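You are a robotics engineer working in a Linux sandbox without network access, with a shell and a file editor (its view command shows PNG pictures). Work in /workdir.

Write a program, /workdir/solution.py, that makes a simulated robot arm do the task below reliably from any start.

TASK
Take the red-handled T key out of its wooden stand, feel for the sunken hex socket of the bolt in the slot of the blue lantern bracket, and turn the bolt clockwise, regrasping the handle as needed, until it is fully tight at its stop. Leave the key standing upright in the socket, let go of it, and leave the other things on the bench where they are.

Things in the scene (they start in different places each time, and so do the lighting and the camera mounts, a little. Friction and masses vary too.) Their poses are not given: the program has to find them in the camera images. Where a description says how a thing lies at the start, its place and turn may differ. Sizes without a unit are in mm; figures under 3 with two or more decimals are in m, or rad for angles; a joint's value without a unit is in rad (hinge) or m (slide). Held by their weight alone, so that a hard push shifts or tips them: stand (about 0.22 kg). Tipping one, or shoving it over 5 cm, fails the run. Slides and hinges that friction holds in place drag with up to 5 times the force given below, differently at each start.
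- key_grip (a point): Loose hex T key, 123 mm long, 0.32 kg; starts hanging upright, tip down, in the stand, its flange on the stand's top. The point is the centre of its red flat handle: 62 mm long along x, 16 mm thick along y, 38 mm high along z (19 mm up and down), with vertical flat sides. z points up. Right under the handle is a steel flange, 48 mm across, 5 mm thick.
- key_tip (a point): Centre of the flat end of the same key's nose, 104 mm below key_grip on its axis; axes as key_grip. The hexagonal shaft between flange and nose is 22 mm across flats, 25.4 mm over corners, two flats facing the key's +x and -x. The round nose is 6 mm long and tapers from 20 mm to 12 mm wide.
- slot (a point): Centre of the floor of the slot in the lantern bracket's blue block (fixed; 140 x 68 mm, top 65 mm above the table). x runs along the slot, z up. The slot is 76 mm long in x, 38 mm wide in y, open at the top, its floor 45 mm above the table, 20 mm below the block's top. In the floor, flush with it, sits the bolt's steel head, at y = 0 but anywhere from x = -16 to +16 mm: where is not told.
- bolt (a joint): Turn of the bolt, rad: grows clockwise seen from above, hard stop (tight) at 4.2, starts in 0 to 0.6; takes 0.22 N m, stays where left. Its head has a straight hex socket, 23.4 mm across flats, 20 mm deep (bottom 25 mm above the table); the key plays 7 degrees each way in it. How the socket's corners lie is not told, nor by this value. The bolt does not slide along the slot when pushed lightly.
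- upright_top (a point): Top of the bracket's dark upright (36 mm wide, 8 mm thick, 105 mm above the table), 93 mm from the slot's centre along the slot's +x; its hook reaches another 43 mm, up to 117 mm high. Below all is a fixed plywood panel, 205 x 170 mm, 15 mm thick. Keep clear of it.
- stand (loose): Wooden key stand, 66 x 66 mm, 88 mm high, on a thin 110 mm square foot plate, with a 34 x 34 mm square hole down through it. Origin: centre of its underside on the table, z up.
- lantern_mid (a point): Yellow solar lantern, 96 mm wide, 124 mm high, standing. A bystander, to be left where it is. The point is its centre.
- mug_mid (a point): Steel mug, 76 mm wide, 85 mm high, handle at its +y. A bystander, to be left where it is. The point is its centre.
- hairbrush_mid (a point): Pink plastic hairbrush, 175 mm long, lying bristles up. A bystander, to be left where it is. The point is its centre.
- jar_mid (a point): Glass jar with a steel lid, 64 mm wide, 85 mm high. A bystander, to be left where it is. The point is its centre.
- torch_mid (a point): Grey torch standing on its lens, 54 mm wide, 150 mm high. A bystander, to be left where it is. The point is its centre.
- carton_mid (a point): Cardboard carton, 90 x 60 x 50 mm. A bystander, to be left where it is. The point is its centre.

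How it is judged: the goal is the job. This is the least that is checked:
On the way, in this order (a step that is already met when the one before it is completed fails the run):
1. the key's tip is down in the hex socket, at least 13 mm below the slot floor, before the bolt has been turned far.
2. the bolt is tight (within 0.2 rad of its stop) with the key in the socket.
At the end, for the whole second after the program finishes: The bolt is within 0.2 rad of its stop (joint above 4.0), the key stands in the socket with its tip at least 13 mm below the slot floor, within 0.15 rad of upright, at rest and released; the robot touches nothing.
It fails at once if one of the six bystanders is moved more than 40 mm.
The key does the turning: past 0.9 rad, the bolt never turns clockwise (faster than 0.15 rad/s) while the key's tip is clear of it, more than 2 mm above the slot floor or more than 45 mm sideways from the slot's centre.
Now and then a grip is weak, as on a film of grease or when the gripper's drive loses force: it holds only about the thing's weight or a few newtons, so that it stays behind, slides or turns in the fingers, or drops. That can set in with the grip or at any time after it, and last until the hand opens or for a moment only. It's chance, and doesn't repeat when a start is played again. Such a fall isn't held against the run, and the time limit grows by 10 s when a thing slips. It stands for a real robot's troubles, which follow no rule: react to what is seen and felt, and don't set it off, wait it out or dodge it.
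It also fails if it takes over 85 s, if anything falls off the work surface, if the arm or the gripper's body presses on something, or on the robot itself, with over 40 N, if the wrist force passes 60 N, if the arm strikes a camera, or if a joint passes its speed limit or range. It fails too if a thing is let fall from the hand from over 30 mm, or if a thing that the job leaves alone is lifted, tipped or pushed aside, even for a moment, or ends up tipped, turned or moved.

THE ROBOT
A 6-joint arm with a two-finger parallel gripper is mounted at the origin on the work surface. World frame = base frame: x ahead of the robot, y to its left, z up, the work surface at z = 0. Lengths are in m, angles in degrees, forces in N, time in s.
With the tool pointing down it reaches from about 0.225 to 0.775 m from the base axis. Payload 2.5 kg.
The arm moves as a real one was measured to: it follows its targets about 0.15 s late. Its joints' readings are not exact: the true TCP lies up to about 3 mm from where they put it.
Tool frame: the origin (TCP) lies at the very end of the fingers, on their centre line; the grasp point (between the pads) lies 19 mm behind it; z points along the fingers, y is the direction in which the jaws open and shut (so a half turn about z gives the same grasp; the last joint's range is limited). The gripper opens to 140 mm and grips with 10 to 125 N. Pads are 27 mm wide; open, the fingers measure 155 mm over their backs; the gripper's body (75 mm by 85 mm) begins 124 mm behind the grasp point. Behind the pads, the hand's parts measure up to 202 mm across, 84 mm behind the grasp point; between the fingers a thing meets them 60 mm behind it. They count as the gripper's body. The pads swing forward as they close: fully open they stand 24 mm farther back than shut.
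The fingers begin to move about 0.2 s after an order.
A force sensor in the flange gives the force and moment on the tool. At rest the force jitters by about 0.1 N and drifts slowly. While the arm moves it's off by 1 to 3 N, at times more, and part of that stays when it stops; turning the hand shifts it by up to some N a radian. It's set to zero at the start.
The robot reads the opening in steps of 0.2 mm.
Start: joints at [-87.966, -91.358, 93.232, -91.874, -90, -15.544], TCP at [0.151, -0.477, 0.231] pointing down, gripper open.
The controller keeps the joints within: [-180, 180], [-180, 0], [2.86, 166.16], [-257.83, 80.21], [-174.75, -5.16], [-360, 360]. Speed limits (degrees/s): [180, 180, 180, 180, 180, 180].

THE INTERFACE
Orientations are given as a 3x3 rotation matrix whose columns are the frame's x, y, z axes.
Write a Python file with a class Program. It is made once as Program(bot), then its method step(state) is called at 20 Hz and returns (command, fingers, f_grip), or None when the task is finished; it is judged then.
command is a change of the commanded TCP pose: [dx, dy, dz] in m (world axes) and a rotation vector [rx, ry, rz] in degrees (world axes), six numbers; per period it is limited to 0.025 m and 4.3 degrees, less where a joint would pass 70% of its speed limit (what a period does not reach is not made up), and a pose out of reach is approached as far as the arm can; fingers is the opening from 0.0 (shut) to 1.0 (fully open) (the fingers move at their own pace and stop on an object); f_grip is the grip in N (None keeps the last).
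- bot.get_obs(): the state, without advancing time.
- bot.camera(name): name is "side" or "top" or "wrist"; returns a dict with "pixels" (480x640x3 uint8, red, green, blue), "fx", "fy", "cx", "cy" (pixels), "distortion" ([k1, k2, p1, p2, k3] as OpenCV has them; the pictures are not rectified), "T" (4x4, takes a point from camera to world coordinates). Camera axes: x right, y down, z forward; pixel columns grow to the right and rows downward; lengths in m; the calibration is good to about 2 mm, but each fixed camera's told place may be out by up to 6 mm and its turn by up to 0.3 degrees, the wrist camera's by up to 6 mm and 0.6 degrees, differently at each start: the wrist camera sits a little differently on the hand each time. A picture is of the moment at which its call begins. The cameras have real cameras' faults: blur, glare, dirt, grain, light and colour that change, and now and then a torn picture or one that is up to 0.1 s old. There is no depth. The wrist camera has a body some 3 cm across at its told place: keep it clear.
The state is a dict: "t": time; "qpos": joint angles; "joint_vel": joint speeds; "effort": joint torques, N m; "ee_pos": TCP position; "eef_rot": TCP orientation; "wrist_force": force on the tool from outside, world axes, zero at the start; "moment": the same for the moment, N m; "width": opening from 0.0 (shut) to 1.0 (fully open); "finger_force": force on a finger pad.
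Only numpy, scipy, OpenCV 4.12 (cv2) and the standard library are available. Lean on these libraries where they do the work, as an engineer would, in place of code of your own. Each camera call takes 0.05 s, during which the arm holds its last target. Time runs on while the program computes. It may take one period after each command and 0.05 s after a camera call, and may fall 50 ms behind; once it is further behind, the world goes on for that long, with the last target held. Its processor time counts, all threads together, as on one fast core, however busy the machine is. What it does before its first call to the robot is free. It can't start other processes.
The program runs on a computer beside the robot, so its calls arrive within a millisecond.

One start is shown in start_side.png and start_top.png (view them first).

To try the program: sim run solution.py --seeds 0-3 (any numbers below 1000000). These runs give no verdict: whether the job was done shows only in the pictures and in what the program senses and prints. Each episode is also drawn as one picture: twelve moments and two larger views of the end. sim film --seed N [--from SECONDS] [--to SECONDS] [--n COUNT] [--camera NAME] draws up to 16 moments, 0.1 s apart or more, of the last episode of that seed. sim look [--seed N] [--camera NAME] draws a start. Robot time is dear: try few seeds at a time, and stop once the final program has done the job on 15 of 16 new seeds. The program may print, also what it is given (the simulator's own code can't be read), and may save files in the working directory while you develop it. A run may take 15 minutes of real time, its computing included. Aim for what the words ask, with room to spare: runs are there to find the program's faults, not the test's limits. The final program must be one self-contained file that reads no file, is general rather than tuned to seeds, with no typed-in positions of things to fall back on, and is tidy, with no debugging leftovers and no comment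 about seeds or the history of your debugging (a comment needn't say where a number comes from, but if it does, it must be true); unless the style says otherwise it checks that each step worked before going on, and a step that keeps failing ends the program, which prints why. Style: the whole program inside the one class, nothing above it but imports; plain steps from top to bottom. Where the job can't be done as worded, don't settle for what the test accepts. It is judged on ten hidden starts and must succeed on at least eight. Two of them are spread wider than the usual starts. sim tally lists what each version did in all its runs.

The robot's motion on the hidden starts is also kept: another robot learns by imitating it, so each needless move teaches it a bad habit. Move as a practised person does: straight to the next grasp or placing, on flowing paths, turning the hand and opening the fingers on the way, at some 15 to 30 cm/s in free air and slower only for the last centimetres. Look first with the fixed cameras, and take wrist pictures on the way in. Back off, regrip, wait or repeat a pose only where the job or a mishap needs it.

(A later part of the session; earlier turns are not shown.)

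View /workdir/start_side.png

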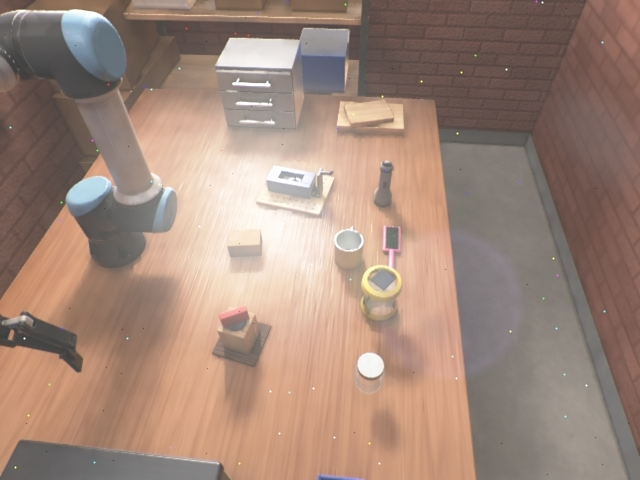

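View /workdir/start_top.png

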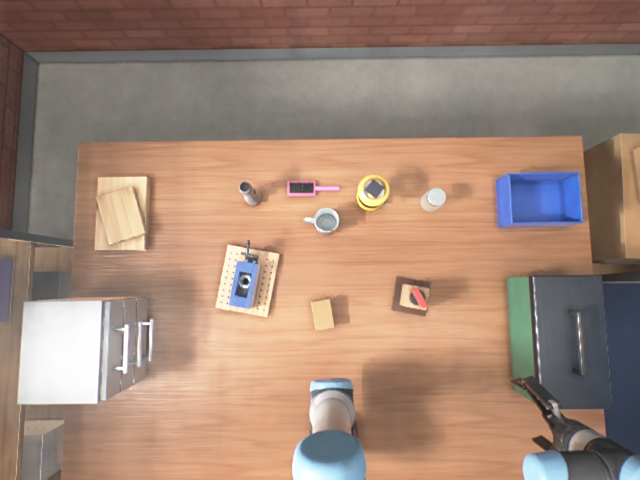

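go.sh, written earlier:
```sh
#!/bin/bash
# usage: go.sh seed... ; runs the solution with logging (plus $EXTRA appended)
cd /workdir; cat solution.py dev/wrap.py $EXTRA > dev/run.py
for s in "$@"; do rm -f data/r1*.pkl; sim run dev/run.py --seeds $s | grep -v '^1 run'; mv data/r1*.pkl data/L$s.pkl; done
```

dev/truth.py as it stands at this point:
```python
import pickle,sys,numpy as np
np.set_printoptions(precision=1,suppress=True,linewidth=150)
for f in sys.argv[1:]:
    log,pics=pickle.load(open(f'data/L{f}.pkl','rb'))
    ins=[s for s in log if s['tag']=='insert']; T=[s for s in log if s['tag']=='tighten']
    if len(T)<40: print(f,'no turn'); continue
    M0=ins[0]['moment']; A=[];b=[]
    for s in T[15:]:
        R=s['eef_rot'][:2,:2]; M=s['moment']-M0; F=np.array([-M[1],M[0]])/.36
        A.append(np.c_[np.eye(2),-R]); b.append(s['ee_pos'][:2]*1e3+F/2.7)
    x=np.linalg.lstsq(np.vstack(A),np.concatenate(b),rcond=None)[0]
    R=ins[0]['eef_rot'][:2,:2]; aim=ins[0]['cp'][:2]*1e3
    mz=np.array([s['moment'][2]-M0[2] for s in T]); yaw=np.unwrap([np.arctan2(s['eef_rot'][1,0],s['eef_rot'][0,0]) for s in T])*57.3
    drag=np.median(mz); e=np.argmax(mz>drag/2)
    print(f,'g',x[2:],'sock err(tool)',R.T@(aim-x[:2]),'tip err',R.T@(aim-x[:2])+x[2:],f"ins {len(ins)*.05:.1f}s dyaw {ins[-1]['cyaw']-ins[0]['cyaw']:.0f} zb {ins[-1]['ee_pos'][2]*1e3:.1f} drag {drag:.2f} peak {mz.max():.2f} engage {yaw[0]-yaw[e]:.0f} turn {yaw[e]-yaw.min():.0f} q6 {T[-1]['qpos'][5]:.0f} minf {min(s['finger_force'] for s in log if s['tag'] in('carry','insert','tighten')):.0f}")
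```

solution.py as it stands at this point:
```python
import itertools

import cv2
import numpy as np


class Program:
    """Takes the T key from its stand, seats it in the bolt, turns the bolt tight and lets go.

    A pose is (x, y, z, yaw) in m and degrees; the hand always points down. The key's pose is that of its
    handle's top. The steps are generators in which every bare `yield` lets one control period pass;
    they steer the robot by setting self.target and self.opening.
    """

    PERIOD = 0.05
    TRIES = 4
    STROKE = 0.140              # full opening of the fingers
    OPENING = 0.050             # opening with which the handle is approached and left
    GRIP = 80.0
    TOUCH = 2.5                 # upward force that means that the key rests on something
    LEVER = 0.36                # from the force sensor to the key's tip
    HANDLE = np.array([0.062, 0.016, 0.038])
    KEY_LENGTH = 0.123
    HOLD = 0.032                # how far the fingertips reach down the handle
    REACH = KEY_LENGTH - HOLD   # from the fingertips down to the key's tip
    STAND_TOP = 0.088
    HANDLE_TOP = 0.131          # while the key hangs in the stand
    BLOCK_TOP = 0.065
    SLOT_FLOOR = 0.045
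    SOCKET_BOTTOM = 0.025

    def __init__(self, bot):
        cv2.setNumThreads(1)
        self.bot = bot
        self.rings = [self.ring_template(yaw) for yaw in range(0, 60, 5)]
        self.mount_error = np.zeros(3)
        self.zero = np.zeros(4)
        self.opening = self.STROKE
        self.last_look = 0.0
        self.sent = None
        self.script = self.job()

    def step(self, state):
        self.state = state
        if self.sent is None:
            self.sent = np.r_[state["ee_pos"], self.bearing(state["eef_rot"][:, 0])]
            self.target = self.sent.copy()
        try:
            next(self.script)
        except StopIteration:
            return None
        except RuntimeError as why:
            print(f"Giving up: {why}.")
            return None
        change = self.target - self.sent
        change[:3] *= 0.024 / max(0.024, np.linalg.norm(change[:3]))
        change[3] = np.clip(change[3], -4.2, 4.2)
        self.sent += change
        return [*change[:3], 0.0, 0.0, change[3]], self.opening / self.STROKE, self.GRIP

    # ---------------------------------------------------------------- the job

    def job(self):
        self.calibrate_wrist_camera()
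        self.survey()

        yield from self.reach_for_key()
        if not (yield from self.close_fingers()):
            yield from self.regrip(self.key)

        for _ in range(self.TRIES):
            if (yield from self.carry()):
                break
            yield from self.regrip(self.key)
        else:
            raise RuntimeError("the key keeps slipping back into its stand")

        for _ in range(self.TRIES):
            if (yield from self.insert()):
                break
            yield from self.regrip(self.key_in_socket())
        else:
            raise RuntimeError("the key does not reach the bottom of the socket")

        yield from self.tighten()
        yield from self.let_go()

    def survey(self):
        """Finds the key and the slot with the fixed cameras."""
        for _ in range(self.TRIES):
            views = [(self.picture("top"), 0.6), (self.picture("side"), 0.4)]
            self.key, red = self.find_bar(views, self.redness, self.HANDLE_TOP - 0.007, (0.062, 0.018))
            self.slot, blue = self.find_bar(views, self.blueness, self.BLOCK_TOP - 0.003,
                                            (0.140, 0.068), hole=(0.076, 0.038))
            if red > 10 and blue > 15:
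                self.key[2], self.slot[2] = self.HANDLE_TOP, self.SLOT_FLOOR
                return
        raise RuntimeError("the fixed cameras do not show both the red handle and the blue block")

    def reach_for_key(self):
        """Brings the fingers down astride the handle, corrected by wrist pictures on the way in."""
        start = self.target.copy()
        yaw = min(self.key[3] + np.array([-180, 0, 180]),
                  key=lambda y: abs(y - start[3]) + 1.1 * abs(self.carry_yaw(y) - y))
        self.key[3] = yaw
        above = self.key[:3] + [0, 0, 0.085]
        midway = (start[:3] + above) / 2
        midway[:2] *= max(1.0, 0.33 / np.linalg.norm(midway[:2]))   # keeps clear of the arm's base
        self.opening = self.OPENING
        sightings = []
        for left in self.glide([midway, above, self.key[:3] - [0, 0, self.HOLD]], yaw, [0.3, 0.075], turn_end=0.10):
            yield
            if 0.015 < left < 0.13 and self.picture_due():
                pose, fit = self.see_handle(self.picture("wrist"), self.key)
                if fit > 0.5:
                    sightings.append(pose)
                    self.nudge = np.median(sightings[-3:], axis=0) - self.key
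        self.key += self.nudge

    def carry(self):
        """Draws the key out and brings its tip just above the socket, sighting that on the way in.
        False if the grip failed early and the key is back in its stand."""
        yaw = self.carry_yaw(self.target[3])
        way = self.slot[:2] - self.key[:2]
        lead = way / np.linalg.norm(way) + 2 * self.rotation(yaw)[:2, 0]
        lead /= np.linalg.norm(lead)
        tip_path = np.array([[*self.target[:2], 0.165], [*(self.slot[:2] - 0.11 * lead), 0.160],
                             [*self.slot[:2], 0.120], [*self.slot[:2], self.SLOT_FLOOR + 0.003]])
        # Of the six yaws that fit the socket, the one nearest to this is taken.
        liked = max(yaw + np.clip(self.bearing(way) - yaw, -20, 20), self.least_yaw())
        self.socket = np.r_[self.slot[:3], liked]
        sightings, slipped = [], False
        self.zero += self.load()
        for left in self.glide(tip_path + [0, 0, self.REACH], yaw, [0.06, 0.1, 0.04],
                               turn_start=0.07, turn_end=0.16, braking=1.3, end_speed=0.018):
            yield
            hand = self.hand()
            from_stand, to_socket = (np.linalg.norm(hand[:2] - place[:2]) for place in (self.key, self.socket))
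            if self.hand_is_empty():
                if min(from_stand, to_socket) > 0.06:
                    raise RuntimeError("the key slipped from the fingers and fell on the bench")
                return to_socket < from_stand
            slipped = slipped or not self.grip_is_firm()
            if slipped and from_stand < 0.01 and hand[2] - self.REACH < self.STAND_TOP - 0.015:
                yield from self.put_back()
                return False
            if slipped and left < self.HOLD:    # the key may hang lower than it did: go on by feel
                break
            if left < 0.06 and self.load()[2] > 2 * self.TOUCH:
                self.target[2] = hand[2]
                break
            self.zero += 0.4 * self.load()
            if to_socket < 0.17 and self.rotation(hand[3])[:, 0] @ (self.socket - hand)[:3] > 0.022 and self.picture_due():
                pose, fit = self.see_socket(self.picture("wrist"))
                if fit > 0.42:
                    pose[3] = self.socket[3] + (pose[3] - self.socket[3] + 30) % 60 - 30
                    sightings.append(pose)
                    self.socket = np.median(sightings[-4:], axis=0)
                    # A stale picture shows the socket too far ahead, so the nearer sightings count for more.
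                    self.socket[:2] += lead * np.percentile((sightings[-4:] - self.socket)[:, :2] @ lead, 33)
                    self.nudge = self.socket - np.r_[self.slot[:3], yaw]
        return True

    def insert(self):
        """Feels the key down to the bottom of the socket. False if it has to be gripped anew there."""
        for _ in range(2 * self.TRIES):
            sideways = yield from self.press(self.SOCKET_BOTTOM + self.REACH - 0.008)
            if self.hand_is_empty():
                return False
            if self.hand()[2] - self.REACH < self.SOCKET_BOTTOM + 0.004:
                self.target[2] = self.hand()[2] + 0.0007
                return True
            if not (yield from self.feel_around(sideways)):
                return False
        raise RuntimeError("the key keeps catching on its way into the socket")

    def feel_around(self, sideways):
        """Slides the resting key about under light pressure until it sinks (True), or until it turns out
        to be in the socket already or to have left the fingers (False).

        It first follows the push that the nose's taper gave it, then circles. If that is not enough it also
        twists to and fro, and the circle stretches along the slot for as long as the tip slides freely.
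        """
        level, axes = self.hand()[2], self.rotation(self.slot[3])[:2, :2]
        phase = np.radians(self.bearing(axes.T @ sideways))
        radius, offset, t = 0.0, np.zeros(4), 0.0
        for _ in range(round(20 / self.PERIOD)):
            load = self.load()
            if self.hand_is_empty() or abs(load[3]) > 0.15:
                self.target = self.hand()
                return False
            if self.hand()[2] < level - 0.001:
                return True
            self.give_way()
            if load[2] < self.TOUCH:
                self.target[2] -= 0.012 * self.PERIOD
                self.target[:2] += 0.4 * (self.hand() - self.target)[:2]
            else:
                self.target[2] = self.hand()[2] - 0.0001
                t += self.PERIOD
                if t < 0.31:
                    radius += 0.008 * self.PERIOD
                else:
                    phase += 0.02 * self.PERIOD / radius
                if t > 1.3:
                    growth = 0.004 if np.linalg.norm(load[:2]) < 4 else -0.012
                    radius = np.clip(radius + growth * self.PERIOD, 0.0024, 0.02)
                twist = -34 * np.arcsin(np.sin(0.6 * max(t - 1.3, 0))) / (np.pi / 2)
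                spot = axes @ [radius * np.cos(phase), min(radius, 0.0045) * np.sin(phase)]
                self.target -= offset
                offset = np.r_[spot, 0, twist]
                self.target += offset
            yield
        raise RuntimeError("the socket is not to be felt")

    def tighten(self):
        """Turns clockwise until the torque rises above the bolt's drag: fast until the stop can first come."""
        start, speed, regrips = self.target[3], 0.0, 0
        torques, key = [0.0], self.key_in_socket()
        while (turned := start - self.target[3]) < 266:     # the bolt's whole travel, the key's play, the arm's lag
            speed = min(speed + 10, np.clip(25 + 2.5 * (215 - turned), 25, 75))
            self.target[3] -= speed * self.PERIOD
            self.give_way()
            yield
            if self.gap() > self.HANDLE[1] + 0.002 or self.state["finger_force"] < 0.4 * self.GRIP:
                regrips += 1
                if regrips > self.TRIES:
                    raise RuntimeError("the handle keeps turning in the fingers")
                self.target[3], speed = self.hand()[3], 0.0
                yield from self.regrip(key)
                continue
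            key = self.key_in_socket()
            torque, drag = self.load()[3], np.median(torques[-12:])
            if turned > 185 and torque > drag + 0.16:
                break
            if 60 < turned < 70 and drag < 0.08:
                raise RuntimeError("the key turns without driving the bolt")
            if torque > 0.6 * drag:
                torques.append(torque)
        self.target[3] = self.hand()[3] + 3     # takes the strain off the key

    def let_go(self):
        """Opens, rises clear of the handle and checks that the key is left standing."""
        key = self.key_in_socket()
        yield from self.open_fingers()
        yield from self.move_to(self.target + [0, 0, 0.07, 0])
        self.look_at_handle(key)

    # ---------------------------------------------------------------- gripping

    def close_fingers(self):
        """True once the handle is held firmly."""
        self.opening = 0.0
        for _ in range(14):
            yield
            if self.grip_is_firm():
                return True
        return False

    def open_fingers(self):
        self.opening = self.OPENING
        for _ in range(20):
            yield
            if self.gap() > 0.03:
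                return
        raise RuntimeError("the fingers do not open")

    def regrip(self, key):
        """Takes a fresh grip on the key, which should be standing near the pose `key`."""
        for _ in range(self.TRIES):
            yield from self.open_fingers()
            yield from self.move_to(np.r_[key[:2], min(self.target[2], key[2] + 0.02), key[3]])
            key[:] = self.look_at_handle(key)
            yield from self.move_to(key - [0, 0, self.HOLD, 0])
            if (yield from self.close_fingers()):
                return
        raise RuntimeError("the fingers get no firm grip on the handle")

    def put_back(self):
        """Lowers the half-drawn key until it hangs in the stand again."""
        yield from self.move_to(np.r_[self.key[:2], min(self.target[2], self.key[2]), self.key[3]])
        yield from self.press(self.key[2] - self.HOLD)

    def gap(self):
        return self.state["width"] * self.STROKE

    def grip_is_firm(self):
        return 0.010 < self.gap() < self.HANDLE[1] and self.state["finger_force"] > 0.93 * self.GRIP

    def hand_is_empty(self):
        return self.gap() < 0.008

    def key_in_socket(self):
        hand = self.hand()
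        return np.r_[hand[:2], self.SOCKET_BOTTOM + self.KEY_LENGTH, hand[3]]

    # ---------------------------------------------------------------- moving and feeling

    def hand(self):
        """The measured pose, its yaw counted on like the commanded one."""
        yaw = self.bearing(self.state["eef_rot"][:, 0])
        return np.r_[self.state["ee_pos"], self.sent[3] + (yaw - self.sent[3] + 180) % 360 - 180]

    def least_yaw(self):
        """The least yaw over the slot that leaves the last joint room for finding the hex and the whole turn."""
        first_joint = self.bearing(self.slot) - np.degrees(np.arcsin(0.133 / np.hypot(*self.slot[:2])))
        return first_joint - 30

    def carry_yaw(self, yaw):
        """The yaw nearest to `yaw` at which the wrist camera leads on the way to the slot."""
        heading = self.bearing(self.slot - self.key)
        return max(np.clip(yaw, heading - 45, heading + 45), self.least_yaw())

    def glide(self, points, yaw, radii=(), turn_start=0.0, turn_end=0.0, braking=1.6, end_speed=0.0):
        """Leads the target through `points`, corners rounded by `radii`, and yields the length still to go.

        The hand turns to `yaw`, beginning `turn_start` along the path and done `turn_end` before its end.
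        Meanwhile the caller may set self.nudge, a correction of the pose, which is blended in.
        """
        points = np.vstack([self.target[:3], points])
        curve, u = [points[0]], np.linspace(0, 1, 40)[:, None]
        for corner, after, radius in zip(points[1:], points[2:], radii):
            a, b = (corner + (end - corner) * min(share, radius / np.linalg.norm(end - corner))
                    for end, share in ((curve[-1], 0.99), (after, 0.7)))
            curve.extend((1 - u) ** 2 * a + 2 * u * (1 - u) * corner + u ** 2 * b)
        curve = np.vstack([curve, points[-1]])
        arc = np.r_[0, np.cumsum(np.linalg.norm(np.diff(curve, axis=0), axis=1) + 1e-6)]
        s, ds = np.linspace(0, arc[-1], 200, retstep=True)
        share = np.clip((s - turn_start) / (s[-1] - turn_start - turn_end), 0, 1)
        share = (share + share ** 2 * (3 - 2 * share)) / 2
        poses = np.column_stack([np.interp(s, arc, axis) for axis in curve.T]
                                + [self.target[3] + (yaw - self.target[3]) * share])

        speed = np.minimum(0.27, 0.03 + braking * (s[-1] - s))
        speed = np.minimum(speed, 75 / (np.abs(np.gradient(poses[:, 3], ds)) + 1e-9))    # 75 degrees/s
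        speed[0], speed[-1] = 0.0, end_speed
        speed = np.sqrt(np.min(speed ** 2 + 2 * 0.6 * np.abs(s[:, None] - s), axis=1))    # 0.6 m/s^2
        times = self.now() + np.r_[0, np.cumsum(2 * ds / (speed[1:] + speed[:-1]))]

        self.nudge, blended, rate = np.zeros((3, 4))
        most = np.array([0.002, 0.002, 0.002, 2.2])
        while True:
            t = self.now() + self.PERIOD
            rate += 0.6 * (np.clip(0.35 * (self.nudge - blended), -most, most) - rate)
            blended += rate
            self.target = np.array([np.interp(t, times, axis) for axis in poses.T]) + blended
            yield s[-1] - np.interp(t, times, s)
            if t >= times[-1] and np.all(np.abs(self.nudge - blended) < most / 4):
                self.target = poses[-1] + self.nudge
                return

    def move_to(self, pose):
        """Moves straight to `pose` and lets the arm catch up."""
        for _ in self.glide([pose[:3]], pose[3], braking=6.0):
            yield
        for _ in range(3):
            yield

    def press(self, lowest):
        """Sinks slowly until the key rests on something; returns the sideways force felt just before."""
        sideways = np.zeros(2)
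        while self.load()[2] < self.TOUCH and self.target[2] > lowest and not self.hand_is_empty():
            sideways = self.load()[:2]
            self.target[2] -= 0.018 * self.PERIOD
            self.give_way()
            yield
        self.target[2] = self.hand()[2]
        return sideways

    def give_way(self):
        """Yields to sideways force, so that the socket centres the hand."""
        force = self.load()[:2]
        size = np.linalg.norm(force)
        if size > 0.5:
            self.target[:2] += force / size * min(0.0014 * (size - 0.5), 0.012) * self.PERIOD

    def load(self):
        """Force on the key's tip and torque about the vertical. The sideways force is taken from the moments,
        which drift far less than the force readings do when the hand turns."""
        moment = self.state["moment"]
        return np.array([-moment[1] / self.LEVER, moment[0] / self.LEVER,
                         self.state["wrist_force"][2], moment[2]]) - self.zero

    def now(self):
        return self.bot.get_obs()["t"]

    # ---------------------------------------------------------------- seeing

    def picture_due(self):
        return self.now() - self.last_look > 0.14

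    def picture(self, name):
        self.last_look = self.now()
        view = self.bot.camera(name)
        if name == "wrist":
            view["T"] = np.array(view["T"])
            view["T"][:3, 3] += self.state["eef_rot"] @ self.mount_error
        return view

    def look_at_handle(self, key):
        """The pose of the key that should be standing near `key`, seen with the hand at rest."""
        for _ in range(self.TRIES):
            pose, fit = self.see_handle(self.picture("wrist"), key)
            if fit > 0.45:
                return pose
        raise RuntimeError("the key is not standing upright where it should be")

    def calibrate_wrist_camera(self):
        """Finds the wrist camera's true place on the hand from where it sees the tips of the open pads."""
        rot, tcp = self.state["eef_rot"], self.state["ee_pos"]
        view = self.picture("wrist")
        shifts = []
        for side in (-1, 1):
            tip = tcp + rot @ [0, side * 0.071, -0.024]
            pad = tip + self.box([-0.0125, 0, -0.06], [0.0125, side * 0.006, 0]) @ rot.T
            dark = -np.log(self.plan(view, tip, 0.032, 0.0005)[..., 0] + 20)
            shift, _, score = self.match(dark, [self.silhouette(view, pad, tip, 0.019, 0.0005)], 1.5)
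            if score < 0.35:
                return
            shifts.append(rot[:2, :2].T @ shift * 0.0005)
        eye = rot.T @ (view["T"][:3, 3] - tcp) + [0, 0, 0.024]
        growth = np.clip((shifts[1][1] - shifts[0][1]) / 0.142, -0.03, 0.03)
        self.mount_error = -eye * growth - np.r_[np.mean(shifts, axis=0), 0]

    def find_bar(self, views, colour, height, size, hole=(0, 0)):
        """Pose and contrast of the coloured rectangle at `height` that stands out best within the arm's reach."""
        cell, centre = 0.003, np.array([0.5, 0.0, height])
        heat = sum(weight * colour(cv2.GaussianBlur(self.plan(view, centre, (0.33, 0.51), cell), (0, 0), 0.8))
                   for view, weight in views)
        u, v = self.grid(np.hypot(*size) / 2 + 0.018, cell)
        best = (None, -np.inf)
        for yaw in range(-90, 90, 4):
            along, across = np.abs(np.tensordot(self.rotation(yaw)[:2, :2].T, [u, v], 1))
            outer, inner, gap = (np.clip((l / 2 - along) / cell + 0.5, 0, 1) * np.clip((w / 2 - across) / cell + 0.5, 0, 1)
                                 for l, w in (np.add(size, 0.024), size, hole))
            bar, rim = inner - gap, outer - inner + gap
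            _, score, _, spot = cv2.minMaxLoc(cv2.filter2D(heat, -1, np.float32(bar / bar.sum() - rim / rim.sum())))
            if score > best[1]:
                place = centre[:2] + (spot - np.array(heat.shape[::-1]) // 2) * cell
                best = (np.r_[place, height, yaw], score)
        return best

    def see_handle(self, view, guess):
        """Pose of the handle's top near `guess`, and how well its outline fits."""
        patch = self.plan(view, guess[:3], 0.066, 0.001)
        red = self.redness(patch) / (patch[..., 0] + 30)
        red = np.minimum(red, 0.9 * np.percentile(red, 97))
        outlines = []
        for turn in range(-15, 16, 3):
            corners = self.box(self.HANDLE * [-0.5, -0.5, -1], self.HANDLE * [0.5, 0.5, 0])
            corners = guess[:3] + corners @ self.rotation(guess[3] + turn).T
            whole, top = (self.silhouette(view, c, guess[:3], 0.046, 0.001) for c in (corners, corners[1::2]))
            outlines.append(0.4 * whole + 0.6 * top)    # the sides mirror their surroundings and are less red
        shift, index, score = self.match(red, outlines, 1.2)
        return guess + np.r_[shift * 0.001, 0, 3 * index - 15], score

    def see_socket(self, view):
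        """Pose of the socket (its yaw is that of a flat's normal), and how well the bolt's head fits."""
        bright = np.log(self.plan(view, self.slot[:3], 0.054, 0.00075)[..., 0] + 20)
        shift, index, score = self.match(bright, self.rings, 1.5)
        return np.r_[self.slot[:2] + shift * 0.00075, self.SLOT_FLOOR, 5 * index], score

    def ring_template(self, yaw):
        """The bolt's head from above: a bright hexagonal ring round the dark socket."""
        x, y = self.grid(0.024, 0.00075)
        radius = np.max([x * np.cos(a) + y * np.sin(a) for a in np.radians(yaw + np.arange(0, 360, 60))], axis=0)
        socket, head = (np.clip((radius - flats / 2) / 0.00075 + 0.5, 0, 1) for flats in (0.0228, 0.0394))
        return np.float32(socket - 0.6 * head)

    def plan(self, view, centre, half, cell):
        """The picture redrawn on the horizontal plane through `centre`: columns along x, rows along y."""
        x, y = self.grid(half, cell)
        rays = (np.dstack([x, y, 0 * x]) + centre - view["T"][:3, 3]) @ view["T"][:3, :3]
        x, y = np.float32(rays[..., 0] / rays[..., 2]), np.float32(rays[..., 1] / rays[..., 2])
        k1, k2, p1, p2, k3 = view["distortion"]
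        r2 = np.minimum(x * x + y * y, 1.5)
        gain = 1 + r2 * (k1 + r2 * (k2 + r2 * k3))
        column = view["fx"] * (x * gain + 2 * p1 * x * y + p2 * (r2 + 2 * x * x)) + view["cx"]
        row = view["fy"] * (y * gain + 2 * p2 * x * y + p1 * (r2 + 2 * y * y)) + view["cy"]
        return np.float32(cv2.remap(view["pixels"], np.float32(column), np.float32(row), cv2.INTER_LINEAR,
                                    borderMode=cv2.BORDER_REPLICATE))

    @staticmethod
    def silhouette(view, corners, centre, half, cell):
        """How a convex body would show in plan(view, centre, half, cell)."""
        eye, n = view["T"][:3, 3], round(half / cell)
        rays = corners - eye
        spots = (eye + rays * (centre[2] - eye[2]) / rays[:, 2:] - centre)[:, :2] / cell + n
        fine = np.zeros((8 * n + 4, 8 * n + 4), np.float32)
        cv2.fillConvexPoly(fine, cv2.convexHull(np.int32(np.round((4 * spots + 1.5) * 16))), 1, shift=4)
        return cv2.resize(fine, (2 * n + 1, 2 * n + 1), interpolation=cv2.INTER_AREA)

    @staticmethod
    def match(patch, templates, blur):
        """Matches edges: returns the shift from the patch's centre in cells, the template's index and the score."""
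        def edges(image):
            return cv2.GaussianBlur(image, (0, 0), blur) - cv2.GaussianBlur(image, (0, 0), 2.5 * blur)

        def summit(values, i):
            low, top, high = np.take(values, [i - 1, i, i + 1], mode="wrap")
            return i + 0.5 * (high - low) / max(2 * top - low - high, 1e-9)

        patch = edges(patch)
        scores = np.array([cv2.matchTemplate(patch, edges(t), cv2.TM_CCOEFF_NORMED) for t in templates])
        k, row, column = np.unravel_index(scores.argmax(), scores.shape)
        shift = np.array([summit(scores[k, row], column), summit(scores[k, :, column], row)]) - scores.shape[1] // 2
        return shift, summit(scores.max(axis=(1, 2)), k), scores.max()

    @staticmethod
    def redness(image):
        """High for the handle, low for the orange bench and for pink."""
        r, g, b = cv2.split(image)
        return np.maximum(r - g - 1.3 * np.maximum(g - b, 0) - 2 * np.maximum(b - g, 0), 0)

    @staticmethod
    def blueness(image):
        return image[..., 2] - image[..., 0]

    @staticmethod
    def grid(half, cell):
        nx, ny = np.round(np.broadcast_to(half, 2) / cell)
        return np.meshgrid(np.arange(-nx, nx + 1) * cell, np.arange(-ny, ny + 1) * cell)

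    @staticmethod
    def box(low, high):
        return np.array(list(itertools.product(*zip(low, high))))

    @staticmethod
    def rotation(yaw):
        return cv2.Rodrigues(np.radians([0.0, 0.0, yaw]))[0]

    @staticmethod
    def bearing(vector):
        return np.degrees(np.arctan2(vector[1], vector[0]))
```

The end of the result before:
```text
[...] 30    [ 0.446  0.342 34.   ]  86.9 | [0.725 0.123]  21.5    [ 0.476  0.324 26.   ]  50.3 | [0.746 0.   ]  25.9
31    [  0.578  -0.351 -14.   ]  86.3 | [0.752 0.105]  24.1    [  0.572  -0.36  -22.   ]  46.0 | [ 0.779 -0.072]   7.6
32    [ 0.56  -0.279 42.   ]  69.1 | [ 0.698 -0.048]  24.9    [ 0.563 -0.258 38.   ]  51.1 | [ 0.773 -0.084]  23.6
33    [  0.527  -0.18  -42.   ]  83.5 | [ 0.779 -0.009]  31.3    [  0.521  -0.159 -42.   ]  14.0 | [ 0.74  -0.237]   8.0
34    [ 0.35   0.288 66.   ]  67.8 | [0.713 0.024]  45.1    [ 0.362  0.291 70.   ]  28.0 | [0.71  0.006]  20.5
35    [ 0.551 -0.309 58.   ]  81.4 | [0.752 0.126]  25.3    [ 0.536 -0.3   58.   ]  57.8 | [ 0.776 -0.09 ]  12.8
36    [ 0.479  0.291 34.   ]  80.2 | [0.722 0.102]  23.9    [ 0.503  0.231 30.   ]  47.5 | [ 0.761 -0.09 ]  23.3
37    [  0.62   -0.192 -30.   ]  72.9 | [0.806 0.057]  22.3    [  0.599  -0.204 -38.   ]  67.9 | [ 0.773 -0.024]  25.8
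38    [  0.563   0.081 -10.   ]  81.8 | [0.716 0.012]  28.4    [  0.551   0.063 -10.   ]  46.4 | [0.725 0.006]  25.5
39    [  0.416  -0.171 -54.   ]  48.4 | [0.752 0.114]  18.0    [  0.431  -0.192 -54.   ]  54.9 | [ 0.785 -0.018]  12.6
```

```bash
cd /workdir; cat > dev/fault.py <<'E'


_Logged = Program
class Program(_Logged):
    _t0=None; _done=False
    def see_socket(self,view):
        r=super().see_socket(view)
        return (r[0],0.0) if MODE=='blind' else r
    def step(self,state):
        r=super().step(state)
        if r is None or self._done: return r
        p=state['ee_pos']; tag=self._tag
        if self._t0 is None:
            far=np.hypot(*(p[:2]-self.key[:2]))
            if {'grasp':tag=='close_fingers','lift':tag=='carry' and p[2]>.125,'behind':tag=='carry' and p[2]>.101,
                'slide':tag=='carry' and far>.1,'turn':tag=='tighten' and sum(s['tag']=='tighten' for s in self._log)>30,
                'late':tag=='tighten' and sum(s['tag']=='tighten' for s in self._log)>60,
                'over':tag=='press' and p[2]<.124,'blind':False}[MODE]: self._t0=state['t']; self._n=0
        if self._t0 is None: return r
        self._n+=1
        if MODE in('behind','over'):
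            self._done=self._n>=8; return r[0],(.135 if self.opening==0 else r[1]),r[2]
        if MODE=='slide':
            self._done=self._n>=N; return r[0],W/140,r[2]
        if self.opening>0: self._done=True; return r
        return r[0],r[1],10
E
cat > dev/fgo.sh <<'E'
#!/bin/bash
cd /workdir; (cat dev/fault.py; echo "MODE='$1'; N=${3:-1}; W=${4:-16.5}") > dev/f.py; echo "== $1"; EXTRA=dev/f.py dev/go.sh $2 | grep -v -e printed -e drawn; cp data/L$2.pkl data/F$1.pkl
E
chmod +x dev/fgo.sh; sed -i "s/s\['tag'\]=='insert'/s['tag'] in('press','feel_around')/" dev/truth.py dev/v8.py
dev/fgo.sh grasp 12; dev/fgo.sh lift 13; dev/fgo.sh behind 14; dev/fgo.sh slide 15 2 16.3; dev/fgo.sh turn 16; dev/fgo.sh blind 17
```

```text
== grasp
seed 12: ran (19.27 s, 0.23 s of it while the program computed)
  peaks (forces smoothed over 0.04 s; joint_speed as a share of its limit): {'wrist_N': 19.76, 'joint_speed': 0.41}
    reach_for_key@0.0 close_fingers@3.6 open_fingers@4.3 move_to@4.6 close_fingers@5.1 carry@5.5 press@8.9 feel_around@9.3 press@9.4 feel_around@9.6 press@9.8 feel_around@9.9 press@11.4 tighten@12.2 open_fingers@16.6 move_to@16.9 job@17.8
== lift
seed 13: ran (17.12 s, 0.27 s of it while the program computed)
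  peaks (forces smoothed over 0.04 s; joint_speed as a share of its limit): {'wrist_N': 16.38, 'joint_speed': 0.41}
    reach_for_key@0.0 close_fingers@3.8 carry@4.2 press@8.1 feel_around@8.8 press@9.4 tighten@10.1 open_fingers@14.4 move_to@14.7 job@15.6
== behind
seed 14: ran (19.44 s, 0.24 s of it while the program computed)
  peaks (forces smoothed over 0.04 s; joint_speed as a share of its limit): {'wrist_N': 10.04, 'joint_speed': 0.41}
    reach_for_key@0.0 close_fingers@3.8 carry@4.2 move_to@4.5 open_fingers@4.7 move_to@5.0 close_fingers@5.9 carry@6.3 press@9.8 feel_around@10.4 press@11.7 tighten@12.5 open_fingers@16.7 move_to@17.0 job@17.9
== slide
seed 15: ran (21.12 s, 0.27 s of it while the program computed)
  peaks (forces smoothed over 0.04 s; joint_speed as a share of its limit): {'wrist_N': 15.08, 'joint_speed': 0.41}
    reach_for_key@0.0 close_fingers@4.8 carry@5.2 press@8.2 feel_around@8.8 press@9.9 feel_around@10.7 open_fingers@13.0 move_to@13.3 close_fingers@14.2 tighten@14.6 open_fingers@18.4 move_to@18.7 job@19.6
== turn
seed 16: ran (18.56 s, 0.26 s of it while the program computed)
  peaks (forces smoothed over 0.04 s; joint_speed as a share of its limit): {'wrist_N': 15.76, 'joint_speed': 0.41}
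    reach_for_key@0.0 close_fingers@3.2 carry@3.6 press@7.5 feel_around@8.2 press@9.5 tighten@10.3 open_fingers@14.0 move_to@14.3 close_fingers@14.9 tighten@15.3 open_fingers@15.9 move_to@16.2 job@17.1
== blind
seed 17: ran (40.69 s, 0.34 s of it while the program computed)
  peaks (forces smoothed over 0.04 s; joint_speed as a share of its limit): {'wrist_N': 13.59, 'joint_speed': 0.26}
    Giving up: the socket is not to be felt.
    reach_for_key@0.0 close_fingers@4.8 carry@5.2 press@8.7 feel_around@9.0 press@18.7 feel_around@18.9 press@19.2 feel_around@19.2 job@39.2
```

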